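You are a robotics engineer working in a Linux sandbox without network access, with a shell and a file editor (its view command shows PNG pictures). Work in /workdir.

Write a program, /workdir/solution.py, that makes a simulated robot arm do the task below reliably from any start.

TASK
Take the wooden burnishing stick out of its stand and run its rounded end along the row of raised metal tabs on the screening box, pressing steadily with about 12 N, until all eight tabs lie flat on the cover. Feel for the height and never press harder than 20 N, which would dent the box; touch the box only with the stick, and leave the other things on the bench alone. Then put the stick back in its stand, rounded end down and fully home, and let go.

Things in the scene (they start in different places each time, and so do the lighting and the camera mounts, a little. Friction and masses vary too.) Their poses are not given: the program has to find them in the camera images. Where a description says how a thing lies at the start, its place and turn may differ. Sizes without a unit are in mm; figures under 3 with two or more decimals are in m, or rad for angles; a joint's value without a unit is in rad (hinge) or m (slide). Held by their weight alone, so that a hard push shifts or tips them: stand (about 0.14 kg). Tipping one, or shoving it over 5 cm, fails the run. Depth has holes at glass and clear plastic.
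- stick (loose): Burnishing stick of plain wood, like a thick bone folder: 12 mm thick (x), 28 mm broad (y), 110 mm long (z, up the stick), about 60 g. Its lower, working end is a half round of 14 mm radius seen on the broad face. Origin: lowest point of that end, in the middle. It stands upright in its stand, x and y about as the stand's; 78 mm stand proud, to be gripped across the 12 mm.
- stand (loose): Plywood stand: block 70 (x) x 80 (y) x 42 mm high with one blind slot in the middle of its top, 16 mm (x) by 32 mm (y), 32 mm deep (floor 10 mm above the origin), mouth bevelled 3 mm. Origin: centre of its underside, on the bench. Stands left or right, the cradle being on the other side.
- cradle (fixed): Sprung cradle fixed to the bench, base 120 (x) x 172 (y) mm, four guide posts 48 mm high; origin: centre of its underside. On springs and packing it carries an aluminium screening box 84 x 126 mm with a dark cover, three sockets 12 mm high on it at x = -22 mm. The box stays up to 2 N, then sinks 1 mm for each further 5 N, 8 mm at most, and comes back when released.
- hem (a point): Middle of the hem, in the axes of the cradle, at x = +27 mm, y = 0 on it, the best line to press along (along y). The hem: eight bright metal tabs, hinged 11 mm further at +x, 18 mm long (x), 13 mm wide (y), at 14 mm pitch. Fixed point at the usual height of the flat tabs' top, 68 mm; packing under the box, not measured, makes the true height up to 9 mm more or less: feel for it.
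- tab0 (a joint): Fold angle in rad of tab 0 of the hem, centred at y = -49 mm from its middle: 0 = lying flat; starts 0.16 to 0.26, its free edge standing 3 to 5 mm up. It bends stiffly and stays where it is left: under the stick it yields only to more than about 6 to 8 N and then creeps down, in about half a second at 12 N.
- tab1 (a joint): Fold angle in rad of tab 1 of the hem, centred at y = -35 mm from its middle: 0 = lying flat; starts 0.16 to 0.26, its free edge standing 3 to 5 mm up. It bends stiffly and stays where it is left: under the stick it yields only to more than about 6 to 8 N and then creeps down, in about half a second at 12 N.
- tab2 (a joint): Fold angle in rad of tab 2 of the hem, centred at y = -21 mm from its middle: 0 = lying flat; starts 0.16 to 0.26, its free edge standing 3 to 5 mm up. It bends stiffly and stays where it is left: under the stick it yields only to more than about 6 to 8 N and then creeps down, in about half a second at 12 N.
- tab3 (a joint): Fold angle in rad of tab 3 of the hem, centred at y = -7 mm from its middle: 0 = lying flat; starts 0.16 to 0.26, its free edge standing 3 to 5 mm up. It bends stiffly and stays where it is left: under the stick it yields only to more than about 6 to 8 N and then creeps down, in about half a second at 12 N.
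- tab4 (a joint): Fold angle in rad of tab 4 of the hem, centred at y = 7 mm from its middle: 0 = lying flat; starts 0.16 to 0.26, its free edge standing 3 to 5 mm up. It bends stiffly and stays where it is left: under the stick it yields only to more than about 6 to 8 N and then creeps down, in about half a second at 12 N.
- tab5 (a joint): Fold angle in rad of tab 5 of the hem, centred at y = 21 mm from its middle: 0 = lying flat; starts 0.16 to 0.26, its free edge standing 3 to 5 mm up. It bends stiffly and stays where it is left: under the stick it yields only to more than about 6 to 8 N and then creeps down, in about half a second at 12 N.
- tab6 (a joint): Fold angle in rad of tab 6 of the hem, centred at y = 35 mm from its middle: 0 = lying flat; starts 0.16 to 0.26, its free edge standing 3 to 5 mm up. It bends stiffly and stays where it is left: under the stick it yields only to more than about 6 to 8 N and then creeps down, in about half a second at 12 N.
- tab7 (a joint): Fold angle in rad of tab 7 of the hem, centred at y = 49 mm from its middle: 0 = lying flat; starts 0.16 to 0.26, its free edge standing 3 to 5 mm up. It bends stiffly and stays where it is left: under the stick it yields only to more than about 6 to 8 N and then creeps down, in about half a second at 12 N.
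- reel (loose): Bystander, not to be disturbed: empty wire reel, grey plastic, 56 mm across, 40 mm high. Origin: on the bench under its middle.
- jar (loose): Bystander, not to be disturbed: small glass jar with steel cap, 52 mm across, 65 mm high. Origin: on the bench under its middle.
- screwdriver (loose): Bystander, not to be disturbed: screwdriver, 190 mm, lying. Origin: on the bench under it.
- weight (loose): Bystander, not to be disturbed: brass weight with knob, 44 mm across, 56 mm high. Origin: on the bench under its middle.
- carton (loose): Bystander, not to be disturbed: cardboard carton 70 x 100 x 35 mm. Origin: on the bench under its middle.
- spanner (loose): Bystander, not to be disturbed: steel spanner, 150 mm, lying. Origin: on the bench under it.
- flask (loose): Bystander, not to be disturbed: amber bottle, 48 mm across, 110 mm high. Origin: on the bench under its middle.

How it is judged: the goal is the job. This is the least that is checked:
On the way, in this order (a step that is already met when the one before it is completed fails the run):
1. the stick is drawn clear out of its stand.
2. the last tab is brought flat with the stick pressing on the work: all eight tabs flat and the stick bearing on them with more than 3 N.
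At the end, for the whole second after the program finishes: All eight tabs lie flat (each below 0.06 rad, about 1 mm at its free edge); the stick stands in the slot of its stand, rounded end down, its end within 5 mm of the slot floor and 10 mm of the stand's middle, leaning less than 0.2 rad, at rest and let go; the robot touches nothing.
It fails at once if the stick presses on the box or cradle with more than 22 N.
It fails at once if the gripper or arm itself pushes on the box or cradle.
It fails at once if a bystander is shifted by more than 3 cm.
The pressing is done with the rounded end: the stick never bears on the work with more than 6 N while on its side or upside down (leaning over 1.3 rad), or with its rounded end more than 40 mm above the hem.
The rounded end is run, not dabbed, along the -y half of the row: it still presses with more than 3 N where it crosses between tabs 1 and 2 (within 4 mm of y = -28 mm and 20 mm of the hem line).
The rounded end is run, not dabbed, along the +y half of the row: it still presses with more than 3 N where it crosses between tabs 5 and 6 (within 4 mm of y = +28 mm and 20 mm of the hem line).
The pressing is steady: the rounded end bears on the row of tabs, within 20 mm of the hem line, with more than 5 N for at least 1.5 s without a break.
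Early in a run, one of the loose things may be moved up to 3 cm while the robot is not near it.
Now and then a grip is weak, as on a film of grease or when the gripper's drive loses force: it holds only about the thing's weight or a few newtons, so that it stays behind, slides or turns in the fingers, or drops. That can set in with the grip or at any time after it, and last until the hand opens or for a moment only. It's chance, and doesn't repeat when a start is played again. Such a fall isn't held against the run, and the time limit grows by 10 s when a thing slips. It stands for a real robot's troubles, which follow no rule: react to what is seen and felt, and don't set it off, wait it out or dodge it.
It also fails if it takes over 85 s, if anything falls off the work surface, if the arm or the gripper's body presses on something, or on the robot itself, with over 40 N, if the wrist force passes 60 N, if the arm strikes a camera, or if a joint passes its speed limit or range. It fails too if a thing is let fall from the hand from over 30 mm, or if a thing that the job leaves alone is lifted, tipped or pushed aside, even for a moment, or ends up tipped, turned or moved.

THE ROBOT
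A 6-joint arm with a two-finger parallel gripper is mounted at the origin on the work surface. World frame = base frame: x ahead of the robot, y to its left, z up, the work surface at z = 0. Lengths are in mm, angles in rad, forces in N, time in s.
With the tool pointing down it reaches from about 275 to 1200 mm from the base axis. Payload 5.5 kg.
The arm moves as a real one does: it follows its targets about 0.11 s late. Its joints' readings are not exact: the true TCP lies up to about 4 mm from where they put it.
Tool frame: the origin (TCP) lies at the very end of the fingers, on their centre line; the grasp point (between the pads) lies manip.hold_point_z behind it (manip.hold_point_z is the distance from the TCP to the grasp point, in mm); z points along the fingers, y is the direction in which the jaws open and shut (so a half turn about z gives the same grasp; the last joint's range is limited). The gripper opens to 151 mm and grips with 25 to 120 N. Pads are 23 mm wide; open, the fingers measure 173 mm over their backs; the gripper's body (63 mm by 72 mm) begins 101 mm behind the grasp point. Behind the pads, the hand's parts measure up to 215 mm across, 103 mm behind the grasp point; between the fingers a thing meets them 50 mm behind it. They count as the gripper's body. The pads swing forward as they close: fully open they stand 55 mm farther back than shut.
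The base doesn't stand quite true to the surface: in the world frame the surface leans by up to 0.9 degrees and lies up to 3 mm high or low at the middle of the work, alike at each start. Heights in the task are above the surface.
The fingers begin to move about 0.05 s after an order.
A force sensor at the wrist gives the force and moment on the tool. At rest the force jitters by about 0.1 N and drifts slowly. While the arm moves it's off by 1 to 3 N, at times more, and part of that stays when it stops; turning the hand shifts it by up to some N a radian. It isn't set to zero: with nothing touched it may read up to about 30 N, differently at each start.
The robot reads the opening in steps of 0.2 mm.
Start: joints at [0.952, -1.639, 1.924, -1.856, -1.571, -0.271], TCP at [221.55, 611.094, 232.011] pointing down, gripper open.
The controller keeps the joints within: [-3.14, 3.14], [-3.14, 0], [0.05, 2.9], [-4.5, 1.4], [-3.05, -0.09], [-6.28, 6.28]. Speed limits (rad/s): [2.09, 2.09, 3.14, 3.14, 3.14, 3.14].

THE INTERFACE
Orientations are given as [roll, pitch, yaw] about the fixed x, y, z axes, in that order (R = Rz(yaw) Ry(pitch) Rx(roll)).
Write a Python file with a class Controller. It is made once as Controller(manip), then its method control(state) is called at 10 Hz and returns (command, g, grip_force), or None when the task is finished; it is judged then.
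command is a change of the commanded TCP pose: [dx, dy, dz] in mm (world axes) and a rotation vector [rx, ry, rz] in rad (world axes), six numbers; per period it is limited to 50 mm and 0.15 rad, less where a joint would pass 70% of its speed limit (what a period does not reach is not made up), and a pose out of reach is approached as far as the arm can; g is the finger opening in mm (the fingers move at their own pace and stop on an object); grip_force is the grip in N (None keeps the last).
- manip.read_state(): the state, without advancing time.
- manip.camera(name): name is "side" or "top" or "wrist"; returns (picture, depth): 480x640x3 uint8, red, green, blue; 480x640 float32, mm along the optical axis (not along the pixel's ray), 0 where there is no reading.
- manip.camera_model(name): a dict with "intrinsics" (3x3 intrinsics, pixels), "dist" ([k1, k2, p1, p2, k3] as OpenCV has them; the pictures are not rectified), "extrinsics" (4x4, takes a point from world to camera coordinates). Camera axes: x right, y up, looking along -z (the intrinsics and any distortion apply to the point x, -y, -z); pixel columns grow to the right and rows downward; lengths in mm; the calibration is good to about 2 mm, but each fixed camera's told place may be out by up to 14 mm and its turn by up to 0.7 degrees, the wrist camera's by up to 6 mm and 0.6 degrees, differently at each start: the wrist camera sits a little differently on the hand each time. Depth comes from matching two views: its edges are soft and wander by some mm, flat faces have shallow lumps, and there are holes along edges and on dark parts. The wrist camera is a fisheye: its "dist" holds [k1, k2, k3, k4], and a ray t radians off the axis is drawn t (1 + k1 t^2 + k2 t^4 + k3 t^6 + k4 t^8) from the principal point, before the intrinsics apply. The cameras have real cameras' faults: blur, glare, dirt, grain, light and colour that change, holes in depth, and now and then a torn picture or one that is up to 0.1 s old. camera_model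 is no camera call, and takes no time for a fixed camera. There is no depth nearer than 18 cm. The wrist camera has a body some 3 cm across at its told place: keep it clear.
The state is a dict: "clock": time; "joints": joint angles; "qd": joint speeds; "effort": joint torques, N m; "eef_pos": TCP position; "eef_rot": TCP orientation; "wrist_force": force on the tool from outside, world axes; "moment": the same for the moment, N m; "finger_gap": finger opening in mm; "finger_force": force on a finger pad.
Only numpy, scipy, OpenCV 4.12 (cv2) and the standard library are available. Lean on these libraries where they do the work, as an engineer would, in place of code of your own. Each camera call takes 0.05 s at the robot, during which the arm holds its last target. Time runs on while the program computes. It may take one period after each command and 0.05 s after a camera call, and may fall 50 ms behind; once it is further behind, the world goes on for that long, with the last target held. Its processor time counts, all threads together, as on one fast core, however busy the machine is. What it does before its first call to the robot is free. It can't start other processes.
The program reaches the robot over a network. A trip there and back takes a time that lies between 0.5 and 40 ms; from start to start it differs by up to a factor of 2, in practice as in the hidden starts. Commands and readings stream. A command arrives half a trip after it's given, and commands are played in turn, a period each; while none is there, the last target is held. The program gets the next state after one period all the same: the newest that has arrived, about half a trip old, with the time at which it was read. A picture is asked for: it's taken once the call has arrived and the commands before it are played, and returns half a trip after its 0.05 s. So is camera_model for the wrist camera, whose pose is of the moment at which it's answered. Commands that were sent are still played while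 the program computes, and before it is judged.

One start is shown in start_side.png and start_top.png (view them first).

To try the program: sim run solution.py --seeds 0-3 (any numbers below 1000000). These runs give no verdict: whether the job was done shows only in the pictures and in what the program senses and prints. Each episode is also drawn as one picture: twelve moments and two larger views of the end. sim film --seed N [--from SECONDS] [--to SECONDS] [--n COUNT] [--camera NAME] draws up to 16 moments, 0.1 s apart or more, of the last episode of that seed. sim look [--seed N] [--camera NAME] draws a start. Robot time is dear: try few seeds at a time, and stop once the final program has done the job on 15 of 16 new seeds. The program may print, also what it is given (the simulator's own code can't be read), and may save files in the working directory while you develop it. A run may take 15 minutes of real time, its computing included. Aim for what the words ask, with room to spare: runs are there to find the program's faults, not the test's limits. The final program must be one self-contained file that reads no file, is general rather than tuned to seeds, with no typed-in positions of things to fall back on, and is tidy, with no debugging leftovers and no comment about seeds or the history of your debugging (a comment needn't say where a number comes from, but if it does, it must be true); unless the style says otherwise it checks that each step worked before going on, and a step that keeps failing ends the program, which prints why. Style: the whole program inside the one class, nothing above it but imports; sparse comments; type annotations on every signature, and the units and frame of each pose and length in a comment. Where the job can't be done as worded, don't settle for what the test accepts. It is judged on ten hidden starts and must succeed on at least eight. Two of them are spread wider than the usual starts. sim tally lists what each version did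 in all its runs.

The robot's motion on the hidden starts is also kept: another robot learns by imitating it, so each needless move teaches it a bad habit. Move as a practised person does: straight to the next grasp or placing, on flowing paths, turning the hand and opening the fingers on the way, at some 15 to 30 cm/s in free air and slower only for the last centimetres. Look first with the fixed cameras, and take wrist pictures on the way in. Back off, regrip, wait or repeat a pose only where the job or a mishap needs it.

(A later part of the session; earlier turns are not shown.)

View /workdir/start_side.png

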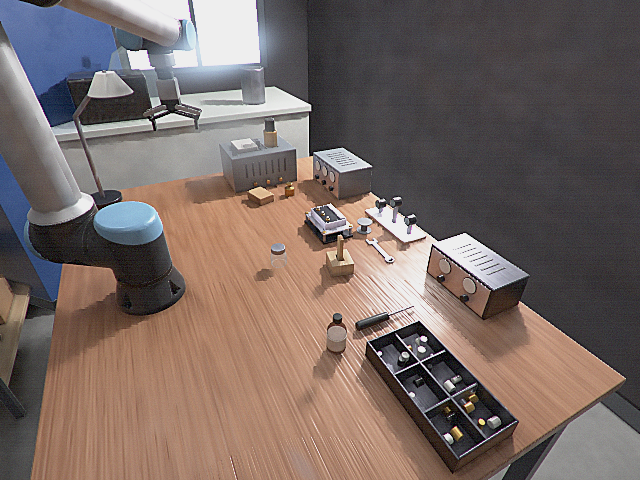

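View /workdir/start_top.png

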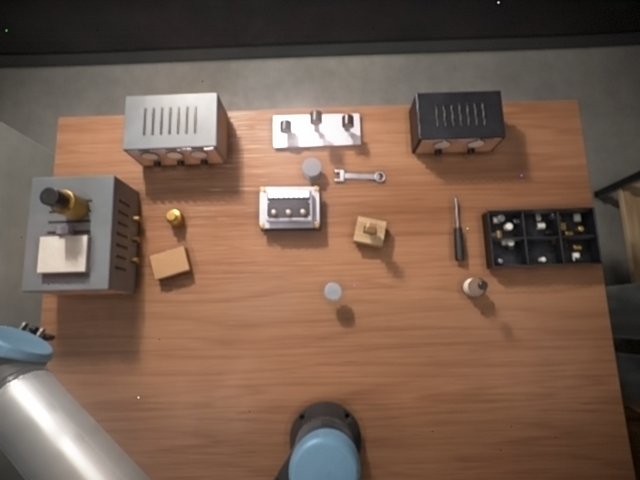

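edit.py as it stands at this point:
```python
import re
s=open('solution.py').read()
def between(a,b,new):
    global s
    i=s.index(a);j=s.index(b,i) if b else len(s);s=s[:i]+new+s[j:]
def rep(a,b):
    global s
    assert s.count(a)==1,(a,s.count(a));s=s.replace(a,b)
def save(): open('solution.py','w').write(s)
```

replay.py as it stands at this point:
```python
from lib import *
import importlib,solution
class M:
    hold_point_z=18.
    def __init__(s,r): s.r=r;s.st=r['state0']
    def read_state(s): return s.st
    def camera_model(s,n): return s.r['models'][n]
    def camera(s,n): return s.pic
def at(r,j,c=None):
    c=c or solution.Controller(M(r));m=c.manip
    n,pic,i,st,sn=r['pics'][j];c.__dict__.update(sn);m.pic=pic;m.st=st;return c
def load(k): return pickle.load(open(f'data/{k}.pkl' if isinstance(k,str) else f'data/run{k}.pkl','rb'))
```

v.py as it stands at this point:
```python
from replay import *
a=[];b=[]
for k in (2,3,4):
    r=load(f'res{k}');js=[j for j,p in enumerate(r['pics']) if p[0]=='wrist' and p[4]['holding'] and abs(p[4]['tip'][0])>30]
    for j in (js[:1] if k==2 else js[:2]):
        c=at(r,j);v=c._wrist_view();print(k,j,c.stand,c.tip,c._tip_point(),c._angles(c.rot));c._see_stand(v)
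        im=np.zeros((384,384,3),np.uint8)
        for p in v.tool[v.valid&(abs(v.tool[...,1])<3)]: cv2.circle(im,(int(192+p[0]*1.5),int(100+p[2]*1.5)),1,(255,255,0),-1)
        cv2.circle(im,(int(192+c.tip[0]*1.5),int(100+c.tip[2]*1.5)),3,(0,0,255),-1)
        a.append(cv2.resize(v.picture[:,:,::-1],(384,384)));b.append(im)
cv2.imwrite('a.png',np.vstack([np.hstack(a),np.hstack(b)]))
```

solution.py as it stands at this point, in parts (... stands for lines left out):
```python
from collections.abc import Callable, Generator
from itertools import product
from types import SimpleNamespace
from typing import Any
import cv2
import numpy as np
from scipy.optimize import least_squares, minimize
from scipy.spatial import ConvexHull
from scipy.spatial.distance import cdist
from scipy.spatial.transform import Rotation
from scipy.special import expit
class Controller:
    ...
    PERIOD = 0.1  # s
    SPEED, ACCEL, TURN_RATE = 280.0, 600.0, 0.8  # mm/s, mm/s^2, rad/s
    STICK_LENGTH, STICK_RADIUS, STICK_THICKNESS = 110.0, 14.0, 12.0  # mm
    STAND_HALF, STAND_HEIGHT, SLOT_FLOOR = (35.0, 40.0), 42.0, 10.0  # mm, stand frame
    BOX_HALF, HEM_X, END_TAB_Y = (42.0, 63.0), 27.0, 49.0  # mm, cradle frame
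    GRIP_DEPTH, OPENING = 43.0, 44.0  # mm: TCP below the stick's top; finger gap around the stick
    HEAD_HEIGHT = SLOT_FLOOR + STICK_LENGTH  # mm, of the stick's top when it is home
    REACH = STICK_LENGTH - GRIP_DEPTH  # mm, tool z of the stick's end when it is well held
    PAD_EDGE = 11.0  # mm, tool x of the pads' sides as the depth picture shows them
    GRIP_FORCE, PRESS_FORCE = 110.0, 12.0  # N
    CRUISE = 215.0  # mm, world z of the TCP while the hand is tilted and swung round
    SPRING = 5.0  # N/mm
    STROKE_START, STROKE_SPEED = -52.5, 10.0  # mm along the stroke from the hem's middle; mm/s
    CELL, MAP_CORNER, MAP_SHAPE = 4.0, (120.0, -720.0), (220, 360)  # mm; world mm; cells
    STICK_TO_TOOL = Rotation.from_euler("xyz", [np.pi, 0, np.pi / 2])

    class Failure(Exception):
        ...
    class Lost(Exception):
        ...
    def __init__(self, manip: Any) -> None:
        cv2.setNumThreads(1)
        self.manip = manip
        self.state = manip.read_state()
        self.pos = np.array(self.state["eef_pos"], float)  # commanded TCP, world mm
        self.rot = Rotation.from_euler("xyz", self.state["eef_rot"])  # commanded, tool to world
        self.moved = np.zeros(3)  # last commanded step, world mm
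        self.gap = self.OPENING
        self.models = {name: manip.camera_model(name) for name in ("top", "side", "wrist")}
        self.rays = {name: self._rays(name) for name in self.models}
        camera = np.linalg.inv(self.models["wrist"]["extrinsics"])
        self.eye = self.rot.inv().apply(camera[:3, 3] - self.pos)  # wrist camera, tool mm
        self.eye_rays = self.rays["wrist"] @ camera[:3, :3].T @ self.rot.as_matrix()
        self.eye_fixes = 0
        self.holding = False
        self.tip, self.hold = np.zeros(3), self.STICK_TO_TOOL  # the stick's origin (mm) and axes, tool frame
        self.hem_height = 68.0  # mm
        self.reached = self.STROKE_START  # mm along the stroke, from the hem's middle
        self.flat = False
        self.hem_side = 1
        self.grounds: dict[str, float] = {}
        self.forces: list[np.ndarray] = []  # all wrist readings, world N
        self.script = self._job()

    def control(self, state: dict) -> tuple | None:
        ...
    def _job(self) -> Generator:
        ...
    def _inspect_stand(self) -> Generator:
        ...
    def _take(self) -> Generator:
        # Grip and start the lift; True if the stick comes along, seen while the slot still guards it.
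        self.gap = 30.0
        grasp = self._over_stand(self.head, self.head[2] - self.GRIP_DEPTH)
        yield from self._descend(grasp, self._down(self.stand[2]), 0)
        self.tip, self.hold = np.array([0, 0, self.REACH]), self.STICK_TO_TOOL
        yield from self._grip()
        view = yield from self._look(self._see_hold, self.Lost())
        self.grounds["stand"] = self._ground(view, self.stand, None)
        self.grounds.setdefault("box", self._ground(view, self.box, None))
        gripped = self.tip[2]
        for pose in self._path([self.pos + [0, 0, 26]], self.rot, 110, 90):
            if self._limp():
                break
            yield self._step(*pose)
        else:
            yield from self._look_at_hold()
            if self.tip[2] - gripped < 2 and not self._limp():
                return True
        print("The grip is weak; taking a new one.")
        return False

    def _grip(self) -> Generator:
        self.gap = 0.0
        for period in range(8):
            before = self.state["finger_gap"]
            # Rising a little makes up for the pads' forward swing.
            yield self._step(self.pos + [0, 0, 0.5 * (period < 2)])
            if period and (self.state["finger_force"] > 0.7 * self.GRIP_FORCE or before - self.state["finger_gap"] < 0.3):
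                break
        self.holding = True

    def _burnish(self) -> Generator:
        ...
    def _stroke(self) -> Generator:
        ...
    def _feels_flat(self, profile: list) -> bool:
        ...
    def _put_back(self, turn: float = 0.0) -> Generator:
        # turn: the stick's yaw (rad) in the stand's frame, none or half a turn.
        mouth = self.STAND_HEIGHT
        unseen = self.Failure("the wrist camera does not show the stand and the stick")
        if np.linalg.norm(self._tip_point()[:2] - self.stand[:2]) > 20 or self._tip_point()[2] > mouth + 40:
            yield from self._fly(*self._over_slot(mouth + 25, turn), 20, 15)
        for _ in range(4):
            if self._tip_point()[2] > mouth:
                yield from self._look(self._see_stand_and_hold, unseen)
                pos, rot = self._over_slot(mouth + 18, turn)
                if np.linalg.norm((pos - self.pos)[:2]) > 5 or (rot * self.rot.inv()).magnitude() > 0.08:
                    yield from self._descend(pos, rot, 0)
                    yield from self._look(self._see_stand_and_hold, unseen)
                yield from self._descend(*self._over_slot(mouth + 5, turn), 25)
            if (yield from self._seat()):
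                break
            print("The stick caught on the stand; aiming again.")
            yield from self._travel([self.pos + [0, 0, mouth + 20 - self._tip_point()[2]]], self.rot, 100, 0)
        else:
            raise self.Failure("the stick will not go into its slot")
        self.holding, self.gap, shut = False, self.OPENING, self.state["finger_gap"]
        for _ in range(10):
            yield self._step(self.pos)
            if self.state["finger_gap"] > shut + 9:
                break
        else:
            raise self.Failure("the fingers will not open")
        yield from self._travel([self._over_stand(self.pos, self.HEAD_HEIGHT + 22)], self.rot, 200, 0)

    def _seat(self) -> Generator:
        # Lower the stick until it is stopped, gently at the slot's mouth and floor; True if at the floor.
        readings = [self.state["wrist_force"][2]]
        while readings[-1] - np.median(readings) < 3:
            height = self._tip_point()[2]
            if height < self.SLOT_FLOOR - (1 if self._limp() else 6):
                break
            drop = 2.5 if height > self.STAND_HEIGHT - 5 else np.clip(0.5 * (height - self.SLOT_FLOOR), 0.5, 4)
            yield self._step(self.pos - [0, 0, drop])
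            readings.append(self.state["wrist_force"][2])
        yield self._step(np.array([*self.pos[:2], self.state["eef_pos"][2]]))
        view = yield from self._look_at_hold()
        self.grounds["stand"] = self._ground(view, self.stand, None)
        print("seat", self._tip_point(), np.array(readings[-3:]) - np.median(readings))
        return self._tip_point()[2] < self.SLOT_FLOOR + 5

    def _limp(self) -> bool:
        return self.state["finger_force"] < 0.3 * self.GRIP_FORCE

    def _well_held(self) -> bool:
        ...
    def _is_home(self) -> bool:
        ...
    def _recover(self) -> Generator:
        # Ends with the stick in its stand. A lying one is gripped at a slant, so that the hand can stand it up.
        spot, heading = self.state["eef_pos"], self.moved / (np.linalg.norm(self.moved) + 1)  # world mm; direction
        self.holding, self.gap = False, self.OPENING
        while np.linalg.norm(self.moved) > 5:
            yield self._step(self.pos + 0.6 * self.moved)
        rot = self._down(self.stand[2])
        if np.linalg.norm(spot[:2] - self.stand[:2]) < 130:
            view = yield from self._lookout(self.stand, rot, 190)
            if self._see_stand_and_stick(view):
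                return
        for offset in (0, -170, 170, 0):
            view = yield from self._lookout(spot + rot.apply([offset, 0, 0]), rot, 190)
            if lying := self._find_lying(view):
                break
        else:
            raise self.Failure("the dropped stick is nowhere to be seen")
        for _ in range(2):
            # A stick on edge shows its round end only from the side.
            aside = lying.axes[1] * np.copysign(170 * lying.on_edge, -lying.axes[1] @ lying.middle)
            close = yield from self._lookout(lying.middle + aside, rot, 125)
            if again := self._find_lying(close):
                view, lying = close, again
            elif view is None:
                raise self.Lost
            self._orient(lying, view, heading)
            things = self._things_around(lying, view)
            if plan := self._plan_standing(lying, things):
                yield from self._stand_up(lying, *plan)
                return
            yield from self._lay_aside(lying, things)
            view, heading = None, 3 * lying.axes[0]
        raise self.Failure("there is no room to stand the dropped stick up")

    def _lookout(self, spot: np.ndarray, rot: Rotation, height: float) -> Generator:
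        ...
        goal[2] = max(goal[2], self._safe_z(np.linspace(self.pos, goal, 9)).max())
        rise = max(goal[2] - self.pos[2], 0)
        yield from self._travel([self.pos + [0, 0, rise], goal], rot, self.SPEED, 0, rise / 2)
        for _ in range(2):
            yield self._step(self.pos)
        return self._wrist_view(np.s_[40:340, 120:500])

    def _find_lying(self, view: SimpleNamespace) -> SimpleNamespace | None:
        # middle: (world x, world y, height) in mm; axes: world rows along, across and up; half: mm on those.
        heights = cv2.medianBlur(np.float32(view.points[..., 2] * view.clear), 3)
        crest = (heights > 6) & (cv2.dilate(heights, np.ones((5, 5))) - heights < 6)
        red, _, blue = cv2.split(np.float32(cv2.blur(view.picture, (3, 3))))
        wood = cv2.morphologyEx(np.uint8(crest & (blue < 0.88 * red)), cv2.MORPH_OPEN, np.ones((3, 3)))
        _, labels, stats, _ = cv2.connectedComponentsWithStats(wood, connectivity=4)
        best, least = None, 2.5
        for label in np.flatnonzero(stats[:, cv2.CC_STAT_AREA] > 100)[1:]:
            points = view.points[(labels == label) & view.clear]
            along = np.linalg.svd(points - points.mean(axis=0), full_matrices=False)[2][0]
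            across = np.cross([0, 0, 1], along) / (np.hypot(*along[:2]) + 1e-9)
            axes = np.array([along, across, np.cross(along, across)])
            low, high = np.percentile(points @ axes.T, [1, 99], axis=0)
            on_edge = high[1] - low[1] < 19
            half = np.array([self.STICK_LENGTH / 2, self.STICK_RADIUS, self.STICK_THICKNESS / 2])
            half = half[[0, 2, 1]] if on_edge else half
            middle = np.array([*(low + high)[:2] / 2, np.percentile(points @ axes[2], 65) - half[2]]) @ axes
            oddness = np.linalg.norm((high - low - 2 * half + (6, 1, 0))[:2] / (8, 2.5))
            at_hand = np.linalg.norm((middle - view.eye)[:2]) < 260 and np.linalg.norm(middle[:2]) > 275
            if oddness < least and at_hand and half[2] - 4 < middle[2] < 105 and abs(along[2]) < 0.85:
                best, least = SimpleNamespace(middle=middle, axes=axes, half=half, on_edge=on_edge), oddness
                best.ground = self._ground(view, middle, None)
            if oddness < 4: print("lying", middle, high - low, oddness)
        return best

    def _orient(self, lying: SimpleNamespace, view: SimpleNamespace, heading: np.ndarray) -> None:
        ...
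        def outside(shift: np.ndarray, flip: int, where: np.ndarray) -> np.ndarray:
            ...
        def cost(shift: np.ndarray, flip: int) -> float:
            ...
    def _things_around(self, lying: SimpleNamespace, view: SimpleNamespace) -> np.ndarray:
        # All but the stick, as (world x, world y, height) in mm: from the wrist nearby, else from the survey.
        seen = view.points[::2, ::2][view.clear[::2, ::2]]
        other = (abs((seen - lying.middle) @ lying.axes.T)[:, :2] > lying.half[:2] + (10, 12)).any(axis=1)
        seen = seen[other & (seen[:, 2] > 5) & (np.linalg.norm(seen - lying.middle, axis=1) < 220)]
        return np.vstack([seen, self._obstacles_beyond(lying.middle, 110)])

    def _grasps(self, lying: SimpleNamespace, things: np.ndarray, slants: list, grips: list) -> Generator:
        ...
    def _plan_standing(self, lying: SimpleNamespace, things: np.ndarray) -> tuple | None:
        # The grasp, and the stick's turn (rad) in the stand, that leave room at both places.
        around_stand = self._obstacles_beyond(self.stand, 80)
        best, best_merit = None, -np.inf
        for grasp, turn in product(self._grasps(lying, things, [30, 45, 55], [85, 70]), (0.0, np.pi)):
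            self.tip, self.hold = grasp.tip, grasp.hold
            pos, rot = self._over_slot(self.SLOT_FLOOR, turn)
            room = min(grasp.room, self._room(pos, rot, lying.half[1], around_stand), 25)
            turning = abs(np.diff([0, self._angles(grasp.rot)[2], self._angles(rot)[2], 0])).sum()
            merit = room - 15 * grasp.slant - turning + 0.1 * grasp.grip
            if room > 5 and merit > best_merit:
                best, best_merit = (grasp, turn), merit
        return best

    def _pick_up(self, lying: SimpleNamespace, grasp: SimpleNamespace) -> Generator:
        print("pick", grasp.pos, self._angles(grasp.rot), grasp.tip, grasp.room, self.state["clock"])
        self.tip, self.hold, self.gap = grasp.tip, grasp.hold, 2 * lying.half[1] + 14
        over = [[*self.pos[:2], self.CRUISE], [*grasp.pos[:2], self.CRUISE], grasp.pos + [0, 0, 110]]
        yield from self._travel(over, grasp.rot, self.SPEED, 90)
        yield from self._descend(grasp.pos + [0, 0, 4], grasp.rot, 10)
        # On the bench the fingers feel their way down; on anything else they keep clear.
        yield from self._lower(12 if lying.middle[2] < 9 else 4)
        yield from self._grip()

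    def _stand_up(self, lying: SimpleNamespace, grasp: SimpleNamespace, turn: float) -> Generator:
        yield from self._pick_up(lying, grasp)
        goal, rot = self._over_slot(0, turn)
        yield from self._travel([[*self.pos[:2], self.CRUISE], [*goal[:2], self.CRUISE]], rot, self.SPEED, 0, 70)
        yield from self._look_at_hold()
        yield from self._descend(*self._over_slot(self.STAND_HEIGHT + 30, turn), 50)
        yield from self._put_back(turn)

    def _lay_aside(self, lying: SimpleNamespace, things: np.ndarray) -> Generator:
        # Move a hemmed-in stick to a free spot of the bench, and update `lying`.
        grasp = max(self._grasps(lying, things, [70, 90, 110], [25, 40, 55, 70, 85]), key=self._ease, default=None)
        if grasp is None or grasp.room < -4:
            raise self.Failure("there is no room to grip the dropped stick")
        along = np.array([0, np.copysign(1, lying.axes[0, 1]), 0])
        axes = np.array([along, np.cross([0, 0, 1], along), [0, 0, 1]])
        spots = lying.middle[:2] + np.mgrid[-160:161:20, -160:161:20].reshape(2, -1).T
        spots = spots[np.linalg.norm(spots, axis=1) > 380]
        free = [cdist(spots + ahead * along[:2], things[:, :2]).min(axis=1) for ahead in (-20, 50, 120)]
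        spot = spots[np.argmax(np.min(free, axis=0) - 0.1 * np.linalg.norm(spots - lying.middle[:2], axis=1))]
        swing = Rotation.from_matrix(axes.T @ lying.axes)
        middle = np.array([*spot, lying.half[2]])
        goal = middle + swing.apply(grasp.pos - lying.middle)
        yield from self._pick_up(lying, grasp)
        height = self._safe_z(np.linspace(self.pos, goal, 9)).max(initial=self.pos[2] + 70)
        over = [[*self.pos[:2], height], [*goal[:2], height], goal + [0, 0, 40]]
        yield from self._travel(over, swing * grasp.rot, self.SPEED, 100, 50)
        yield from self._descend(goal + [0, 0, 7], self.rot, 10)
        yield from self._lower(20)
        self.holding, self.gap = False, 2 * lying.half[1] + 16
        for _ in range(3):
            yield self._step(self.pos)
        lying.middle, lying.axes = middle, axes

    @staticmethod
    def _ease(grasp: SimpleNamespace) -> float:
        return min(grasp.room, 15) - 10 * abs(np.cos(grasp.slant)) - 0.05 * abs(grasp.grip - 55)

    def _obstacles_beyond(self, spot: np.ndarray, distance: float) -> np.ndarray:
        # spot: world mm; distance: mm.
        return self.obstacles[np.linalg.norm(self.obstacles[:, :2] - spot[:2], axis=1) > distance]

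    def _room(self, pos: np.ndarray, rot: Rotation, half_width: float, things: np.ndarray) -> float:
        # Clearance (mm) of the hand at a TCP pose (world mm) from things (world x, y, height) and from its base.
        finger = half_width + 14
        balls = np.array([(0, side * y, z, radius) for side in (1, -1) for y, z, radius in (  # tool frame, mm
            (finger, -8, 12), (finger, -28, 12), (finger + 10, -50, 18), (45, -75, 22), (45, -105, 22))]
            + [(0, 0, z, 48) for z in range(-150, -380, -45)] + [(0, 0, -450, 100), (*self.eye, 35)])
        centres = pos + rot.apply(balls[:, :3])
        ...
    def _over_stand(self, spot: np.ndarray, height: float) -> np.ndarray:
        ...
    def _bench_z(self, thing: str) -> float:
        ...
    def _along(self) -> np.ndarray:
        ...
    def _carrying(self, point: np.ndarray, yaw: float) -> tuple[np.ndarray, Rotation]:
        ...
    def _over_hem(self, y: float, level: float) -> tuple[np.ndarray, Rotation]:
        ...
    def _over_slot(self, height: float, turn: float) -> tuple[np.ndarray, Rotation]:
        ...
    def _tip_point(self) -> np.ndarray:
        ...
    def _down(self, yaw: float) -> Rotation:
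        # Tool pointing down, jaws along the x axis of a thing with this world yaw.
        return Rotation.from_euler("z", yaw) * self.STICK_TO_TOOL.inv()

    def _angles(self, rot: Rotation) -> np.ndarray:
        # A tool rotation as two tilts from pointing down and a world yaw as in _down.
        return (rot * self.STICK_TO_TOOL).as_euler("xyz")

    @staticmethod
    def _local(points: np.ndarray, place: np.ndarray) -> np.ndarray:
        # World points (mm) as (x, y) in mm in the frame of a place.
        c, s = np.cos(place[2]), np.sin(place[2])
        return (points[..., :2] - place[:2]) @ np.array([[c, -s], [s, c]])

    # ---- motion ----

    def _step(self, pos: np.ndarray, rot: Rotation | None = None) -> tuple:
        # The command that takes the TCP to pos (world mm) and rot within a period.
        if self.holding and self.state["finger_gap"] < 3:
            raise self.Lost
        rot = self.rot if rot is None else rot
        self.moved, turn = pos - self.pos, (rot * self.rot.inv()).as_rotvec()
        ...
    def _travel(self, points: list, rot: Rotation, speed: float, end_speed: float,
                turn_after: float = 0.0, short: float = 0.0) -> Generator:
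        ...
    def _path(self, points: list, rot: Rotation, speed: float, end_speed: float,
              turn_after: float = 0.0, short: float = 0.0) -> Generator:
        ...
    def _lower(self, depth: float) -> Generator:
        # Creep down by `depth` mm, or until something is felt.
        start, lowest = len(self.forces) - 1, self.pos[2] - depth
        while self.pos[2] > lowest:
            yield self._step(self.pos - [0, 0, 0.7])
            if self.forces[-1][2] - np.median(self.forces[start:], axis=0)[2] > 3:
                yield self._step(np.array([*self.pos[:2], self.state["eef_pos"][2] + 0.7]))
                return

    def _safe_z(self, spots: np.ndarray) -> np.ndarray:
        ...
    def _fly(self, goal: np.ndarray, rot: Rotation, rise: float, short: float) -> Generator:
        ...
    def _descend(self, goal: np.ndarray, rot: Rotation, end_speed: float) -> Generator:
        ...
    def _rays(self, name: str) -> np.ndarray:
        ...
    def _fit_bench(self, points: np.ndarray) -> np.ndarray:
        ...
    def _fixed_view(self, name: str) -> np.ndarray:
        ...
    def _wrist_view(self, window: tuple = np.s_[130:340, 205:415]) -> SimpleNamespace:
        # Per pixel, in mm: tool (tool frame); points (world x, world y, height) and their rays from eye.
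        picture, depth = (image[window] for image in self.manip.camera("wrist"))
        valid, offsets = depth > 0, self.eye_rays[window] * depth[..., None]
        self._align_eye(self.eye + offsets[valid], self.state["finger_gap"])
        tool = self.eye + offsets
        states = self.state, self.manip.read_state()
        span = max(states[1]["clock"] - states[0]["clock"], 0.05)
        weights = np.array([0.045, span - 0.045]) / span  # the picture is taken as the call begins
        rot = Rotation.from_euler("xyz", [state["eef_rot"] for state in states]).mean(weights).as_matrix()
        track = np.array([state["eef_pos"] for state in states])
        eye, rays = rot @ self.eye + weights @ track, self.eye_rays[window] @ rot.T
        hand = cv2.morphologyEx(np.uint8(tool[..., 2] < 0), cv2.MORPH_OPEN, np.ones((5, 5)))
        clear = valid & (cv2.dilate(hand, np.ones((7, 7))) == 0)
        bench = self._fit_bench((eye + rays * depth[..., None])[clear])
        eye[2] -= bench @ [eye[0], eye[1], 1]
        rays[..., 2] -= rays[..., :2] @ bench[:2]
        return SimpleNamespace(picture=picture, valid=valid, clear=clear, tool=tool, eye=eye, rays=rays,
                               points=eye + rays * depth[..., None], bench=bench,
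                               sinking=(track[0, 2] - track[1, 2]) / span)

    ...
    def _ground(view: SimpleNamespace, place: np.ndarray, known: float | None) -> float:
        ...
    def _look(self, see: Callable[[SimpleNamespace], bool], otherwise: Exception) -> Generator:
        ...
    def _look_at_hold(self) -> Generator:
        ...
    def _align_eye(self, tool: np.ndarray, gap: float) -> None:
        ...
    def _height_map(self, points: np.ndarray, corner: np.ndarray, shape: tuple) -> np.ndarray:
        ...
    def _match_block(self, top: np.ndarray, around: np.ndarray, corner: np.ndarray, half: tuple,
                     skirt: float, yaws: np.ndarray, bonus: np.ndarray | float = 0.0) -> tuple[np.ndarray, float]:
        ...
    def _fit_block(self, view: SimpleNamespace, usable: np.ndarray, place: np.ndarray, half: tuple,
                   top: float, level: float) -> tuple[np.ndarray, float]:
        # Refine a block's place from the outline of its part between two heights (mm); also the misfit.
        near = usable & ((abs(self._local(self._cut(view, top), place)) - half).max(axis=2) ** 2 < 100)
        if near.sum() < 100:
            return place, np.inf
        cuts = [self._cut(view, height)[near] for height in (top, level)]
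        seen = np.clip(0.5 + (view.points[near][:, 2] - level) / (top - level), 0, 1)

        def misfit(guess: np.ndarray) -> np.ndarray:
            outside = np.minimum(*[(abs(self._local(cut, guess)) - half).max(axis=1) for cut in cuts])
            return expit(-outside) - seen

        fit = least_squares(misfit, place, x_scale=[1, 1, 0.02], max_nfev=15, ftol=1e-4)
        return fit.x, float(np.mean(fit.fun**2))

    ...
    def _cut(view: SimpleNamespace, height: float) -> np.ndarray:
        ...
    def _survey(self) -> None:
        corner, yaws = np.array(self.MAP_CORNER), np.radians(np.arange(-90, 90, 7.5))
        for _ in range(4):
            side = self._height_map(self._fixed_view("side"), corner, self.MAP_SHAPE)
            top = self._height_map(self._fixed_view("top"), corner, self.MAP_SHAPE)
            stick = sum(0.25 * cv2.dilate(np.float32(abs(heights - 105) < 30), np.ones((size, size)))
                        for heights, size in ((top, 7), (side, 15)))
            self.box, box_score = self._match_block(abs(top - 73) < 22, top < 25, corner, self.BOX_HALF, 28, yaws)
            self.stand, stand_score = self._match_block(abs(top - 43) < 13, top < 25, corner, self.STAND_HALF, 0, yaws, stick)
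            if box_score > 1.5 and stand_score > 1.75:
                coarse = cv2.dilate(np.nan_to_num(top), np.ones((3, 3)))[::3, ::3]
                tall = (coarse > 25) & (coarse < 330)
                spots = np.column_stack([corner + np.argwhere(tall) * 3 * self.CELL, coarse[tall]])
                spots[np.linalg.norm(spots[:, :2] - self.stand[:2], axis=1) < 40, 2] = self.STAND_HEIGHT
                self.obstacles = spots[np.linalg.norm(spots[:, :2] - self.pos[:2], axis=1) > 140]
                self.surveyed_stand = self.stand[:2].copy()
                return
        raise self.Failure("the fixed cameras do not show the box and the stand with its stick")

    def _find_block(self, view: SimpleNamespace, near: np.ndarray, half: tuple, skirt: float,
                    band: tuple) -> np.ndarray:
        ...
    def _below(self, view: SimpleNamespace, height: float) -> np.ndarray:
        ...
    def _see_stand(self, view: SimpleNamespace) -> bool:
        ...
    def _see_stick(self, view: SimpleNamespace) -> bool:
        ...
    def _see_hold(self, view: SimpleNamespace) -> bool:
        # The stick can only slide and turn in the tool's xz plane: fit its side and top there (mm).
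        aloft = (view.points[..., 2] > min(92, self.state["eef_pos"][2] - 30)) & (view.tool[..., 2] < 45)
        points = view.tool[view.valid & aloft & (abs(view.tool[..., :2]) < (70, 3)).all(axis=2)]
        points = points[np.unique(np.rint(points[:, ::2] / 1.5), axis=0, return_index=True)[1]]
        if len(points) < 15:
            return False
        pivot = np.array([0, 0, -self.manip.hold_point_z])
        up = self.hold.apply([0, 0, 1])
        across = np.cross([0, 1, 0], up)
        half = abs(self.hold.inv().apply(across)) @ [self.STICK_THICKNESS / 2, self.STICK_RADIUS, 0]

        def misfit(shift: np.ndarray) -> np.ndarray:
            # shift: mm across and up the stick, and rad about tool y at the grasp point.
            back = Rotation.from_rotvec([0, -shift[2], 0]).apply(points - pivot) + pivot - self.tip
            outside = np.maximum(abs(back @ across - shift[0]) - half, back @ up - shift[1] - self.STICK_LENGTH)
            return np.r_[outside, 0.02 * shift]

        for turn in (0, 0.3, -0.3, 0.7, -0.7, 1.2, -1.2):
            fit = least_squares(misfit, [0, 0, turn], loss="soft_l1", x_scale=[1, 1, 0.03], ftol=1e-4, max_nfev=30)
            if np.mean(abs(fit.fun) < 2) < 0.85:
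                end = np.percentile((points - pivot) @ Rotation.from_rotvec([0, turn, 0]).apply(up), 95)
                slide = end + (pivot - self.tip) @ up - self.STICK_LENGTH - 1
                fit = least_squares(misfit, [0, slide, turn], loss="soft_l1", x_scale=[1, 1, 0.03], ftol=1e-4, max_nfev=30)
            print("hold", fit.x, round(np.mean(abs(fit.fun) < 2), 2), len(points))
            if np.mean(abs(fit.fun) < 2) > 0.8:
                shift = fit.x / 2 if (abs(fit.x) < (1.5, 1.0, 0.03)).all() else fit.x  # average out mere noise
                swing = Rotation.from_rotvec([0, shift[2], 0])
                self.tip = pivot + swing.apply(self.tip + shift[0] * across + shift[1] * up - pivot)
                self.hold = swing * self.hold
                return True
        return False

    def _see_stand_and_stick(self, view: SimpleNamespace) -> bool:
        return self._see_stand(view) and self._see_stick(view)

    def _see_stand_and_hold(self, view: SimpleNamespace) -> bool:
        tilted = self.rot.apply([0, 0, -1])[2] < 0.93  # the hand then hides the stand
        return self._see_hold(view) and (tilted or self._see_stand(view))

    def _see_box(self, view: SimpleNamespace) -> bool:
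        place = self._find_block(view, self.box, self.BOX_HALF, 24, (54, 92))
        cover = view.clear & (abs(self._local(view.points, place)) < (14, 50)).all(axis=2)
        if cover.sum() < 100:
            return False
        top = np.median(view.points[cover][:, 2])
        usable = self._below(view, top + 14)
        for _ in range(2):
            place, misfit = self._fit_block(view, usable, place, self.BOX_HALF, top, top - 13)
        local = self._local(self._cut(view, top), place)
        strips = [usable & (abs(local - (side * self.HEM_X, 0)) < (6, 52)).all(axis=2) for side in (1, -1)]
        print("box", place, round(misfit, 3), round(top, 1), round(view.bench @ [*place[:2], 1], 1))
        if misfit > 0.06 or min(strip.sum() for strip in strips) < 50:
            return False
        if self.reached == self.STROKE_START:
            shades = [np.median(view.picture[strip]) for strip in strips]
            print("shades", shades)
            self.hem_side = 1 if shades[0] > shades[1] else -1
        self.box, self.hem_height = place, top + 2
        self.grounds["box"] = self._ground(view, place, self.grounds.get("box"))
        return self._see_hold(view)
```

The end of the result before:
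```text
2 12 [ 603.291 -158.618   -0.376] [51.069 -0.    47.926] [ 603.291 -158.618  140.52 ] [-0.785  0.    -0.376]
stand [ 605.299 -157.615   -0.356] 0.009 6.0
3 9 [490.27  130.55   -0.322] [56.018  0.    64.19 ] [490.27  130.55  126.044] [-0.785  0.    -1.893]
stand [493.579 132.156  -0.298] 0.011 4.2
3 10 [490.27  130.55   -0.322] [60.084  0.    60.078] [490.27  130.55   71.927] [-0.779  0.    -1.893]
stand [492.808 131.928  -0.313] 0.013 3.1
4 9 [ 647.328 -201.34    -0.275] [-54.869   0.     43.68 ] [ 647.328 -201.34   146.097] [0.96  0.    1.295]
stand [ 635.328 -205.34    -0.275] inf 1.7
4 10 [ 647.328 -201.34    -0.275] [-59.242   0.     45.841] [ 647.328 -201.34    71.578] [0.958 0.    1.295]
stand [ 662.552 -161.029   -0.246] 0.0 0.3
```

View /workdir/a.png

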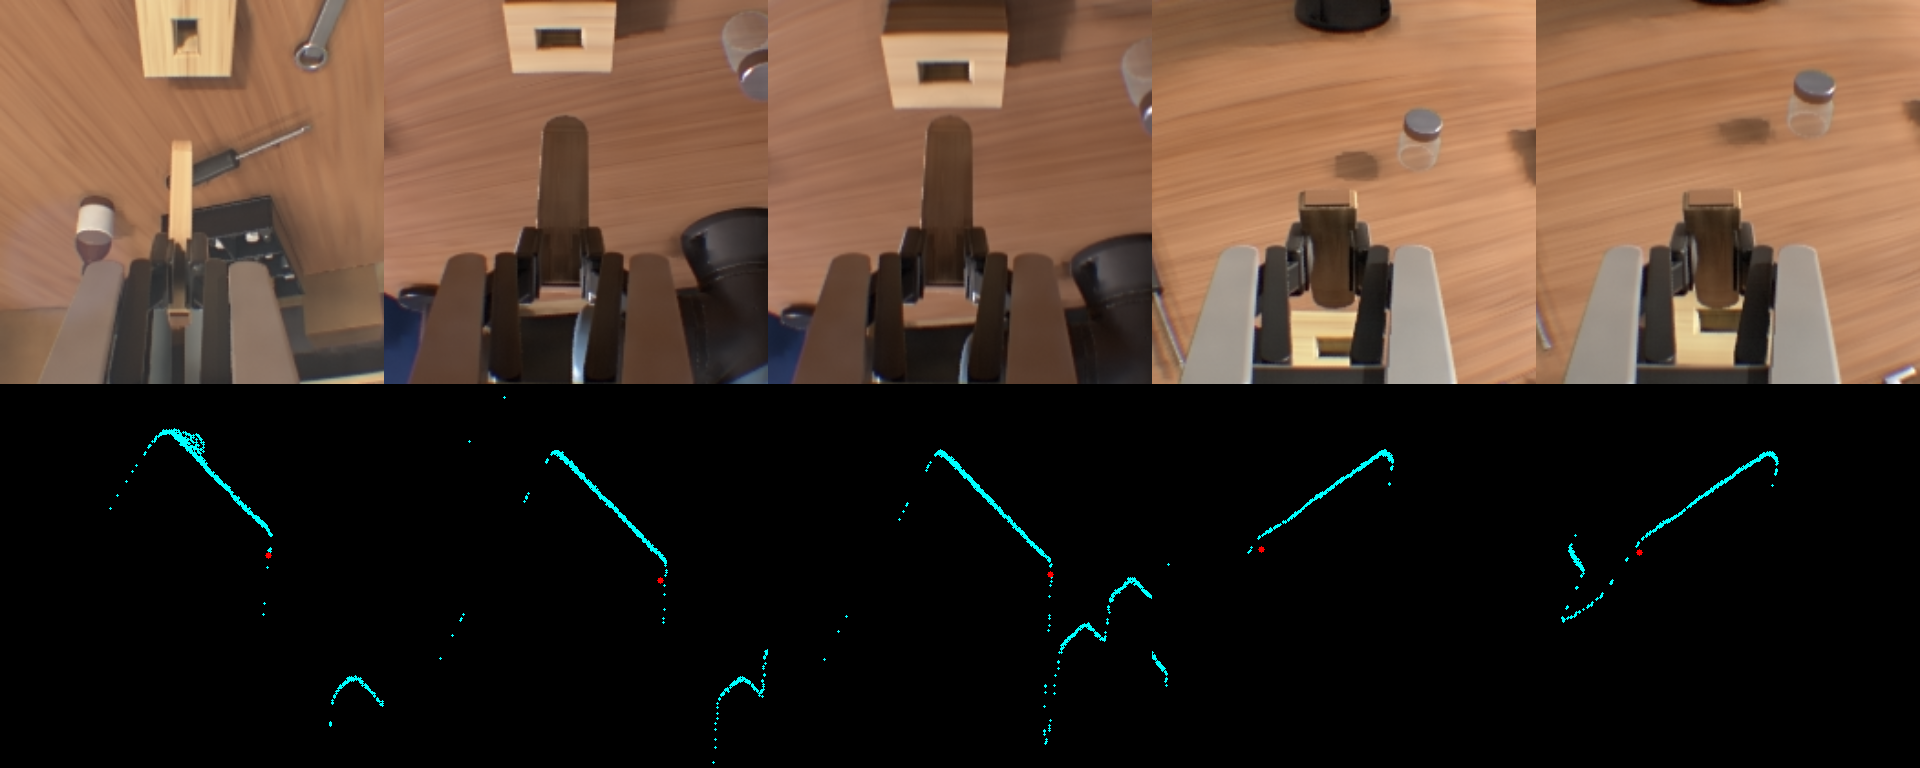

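```bash
cd /workdir; cat > e6.py <<'E'
from edit import *
import edit
rep('''        aloft = (view.points[..., 2] > min(92, self.state["eef_pos"][2] - 30)) & (view.tool[..., 2] < 45)''','''        aloft = (view.points[..., 2] > min(92, view.tcp_height - 26)) & (view.tool[..., 2] < 45)''')
rep("< (70, 3)).all","< (70, 2.5)).all")
rep("sinking=(track[0, 2] - track[1, 2]) / span)","tcp_height=eye[2] - rot[2] @ self.eye, sinking=(track[0, 2] - track[1, 2]) / span)")
between("        for turn in (0, 0.3,","    def _see_stand_and_stick",'''        shift, best = None, 0.65
        for turn, from_top in product((0, 0.3, -0.3, 0.7, -0.7, 1.2, -1.2), (False, True)):
            top = np.percentile((points - pivot) @ Rotation.from_rotvec([0, turn, 0]).apply(up), 95)
            slide = from_top * (top + (pivot - self.tip) @ up - self.STICK_LENGTH - 1)
            fit = least_squares(misfit, [0, slide, turn], loss="soft_l1", x_scale=[1, 1, 0.03], ftol=1e-4, max_nfev=30)
            share = np.mean(abs(fit.fun) < 2)
            if share > best:
                shift, best = fit.x, share + 0.03
            if share > 0.85:
                break
        print("hold", shift, round(best - 0.03, 2), len(points))
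        if shift is None:
            return False
        if (abs(shift) < (1.5, 1.0, 0.03)).all():  # mere noise: average it out
            shift = shift / 2
        swing = Rotation.from_rotvec([0, shift[2], 0])
        self.tip = pivot + swing.apply(self.tip + shift[0] * across + shift[1] * up - pivot)
        self.hold = swing * self.hold
        return True

''')
between("    def _see_stand_and_hold","    def _see_box","")
rep('''        unseen = self.Failure("the wrist camera does not show the stand and the stick")
''','')
edit.s=edit.s.replace("yield from self._look(self._see_stand_and_hold, unseen)","self._see_stand((yield from self._look_at_hold()))")
rep('''        for _ in range(4):
            if self._tip_point()[2] > mouth:''','''        for nudge in (0, 0, 4, -4):  # mm along the stand's x
            if self._tip_point()[2] > mouth:''')
rep("                yield from self._descend(*self._over_slot(mouth + 5, turn), 25)","""                pos, rot = self._over_slot(mouth + 3, turn)
                yield from self._descend(pos + (rot * self.hold).apply([nudge, 0, 0]), rot, 12)""")
rep("drop = 2.5 if height > self.STAND_HEIGHT - 5 else np.clip(0.5 * (height - self.SLOT_FLOOR), 0.5, 4)","drop = min(max(1.2, self.STAND_HEIGHT - 2 - height), np.clip(0.5 * (height - self.SLOT_FLOOR), 0.5, 4))")
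rep('''        if near.sum() < 100:
            return place, np.inf
''','')
rep('''(top - level), 0, 1)
''','''(top - level), 0, 1)
        if min(seen.sum(), (1 - seen).sum()) < 3 * sum(half):
            return place, np.inf
''')
rep("GRIP_FORCE, PRESS_FORCE = 110.0, 12.0","FIRM_GRIP, LIGHT_GRIP, PRESS_FORCE = 110.0, 35.0, 12.0")
edit.s=edit.s.replace("self.GRIP_FORCE","self.squeeze")
rep("        self.gap = self.OPENING\n        self.models","        self.gap, self.squeeze = self.OPENING, self.FIRM_GRIP\n        self.models")
rep("        self.gap = 30.0\n","        self.gap, self.squeeze = 30.0, self.FIRM_GRIP\n")
rep("self.tip, self.hold, self.gap = grasp.tip, grasp.hold, 2 * lying.half[1] + 14","self.tip, self.hold = grasp.tip, grasp.hold\n        self.gap, self.squeeze = 2 * lying.half[1] + 12, self.LIGHT_GRIP")
rep("self.pos - [0, 0, 0.7])","self.pos - [0, 0, 0.4])")
rep("axis=0)[2] > 3:","axis=0)[2] > 2.2:")
rep('self.state["eef_pos"][2] + 0.7]','self.state["eef_pos"][2] + 1.2]')
rep("grasp.pos + [0, 0, 4], grasp.rot, 10)","grasp.pos + [0, 0, 3], grasp.rot, 4)")
rep("self._lower(12 if lying.middle[2] < 9 else 4)","self._lower(8 if lying.middle[2] < 9 else 3)")
rep("goal + [0, 0, 7], self.rot, 10)\n        yield from self._lower(20)","goal + [0, 0, 5], self.rot, 4)\n        yield from self._lower(9)")
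rep('''        goal = middle + swing.apply(grasp.pos - lying.middle)
        yield from self._pick_up(lying, grasp)
''','''        yield from self._pick_up(lying, grasp)
        goal = middle + swing.apply(self.pos - lying.middle)
''')
rep('''            self.tip, self.hold = grasp.tip, grasp.hold
            pos, rot''','''            if grasp.tip[0] < 0:  # the hand would hide the stand from the camera
                continue
            self.tip, self.hold = grasp.tip, grasp.hold
            pos, rot''')
rep('''        heights = cv2.medianBlur(np.float32(view.points[..., 2] * view.clear), 3)
        crest = (heights > 6) & (cv2.dilate(heights, np.ones((5, 5))) - heights < 6)
''','')
rep("np.uint8(crest & (blue","np.uint8(self._tops(view) & (blue")
rep("    def _find_lying(self, view: SimpleNamespace) -> SimpleNamespace | None:\n",'''    @staticmethod
    def _tops(view: SimpleNamespace) -> np.ndarray:
        # Pixels on the upper faces of things, without the blurred slopes around them.
        heights = cv2.medianBlur(np.float32(view.points[..., 2] * view.clear), 3)
        return (heights > 6) & (cv2.dilate(heights, np.ones((5, 5))) - heights < 6)

    def _find_lying(self, view: SimpleNamespace, spot: np.ndarray, within: float) -> SimpleNamespace | None:
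        # The stick, if it lies `within` mm of spot (world mm). ground: the bench's world z (mm) there;
''')
rep("(middle - view.eye)[:2]) < 260","(middle - spot)[:2]) < within")
rep("self._find_lying(view)","self._find_lying(view, view.eye, 260)")
rep("self._find_lying(close)","self._find_lying(close, lying.middle, 50)")
rep("[view.clear[::2, ::2]]","[(view.clear & self._tops(view))[::2, ::2]]")
rep("other & (seen[:, 2] > 5) &","other &")
rep('''            points = view.points[(labels == label) & view.clear]
''','''            patch = (labels == label) & view.clear
            points, pallor = view.points[patch], blue[patch].sum() / red[patch].sum()
''')
rep('high - low, oddness)','high - low, oddness, pallor)')
save()
E
python3 e6.py; cat > v.py <<'E'
from replay import *
for k in ['drop0','drop1','drop3','drop4','res1','res2','res3','res4']:
    r=load(k)
    for j,p in enumerate(r['pics']):
        if p[0]=='wrist' and not p[4]['holding'] and '_recover' in r['log'][p[2]-1][3]:
            c=at(r,j);v=c._wrist_view(np.s_[40:340,120:500]);print(k,j);l=c._find_lying(v,v.eye,260)
E
python3 v.py | grep lying
```

```text
lying [870.714 118.278   7.498] [95.879 22.712  8.07 ] 1.9929785874438173 0.79454833
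lying [453.127  87.331   6.255] [104.915  28.178   7.856] 0.4848599876453146 0.68162113
lying [59.297 35.327 52.253] [95.045 11.638 13.013] 1.1481638722611855 0.7822399
lying [865.619 120.948  -0.023] [83.352 18.129  9.186] 3.8462981987385763 0.80527323
lying [452.957  87.269   6.334] [104.971  27.559   8.005] 0.25441373098953063 0.6855633
lying [454.339  86.742   6.126] [105.312  27.962   7.378] 0.4182806315095053 0.65869457
lying [454.483  86.371   6.197] [106.425  27.57    7.201] 0.37917622064983453 0.6592611
lying [604.045 -88.018  13.546] [100.866  10.704   8.099] 0.40932641045734824 0.62549514
lying [604.632 -88.372  13.546] [101.582  10.82    7.963] 0.31069548731639474 0.6273509
lying [604.782 -87.948  13.677] [100.676  10.883   8.146] 0.4181182543226511 0.6268224
lying [604.61  -88.     13.565] [100.384  10.979   7.746] 0.45206661570514006 0.6269491
lying [550.927 -89.08   34.375] [100.778   8.674   9.166] 1.0136820157671287 0.6447957
lying [550.917 -89.173  34.387] [99.026  8.965 11.234] 1.0243168244301033 0.6452189
lying [551.621 -87.696  33.791] [100.069   9.583   7.958] 0.7502111264367151 0.6421068
lying [551.682 -88.826  34.494] [98.781  9.414  8.558] 0.9099321073407692 0.6430518
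lying [591.256 -88.138   5.803] [105.404  28.481   7.601] 0.6176604528703146 0.5937178
lying [590.769 -87.347   5.977] [105.842  28.102   7.651] 0.4972246826066897 0.593517
lying [591.478 -86.856   6.053] [105.524  27.911   7.296] 0.4113540697585353 0.59180117
lying [ 787.555 -324.325   87.862] [78.298  8.545 21.264] 3.3594560520351946 0.57734317
lying [591.726 -86.486   5.975] [106.618  27.812   7.441] 0.4609965505354143 0.5912347
lying [ 786.851 -330.305   88.213] [78.098  9.826 34.814] 3.271622285822836 0.6096855
lying [582.783 -92.669  13.453] [102.364  10.37    7.34 ] 0.3243699188838715 0.6385416
lying [581.906 -90.813  13.402] [101.904  14.344   9.488] 1.362966797452589 0.70817524
lying [ 419.632 -170.972   13.377] [103.081  15.155  12.973] 1.6658438203536603 0.69200253
lying [ 482.027 -469.666   12.941] [89.214  5.081 12.403] 3.0035760001248923 0.7329117
lying [636.139 -66.866  13.556] [101.132  10.655   7.872] 0.38415501326663615 0.6407766
lying [637.081 -66.319  13.309] [103.665  10.914   7.952] 0.05418185991196027 0.6413996
lying [636.19  -64.103  13.025] [101.276  14.389  10.567] 1.3975981890584743 0.5861836
lying [ 474.665 -103.744   13.359] [100.437  14.155   9.136] 1.338329615726076 0.6426858
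lying [ 536.029 -369.247   10.084] [81.737 18.173  5.531] 3.99710206958664 0.7494896
lying [513.711 -83.073   5.972] [104.736  28.298   7.876] 0.5273990338995422 0.62667555
lying [514.87  -83.712   6.061] [106.941  27.448   7.339] 0.4089078572462553 0.6237495
lying [ 537.426 -227.709   61.306] [108.226  27.996  10.807] 0.6617307293863615 0.70458114
lying [ 514.193 -232.287   26.747] [106.925   9.832   3.813] 0.5932611715081011 0.82967806
lying [ 353.733 -203.162    6.017] [105.855  28.084   7.281] 0.49168533244642804 0.6276245
lying [ 523.385 -417.436   10.645] [88.508 16.923  6.397] 3.0599696226248003 0.8162562
lying [658.654 -81.965   5.935] [106.957  27.908   7.572] 0.5182912510919552 0.61225206
lying [848.749  47.728   8.399] [72.683 25.779  6.458] 3.9449714893614836 0.8413071
lying [659.557 -82.462   6.014] [104.593  28.66    7.405] 0.6680976119485218 0.5867945
lying [466.783 172.327  -3.893] [80.785 10.284  7.199] 2.915915383216105 0.62170833
lying [659.623 -83.057   5.968] [105.532  28.332   7.332] 0.5660086297694314 0.58720344
```

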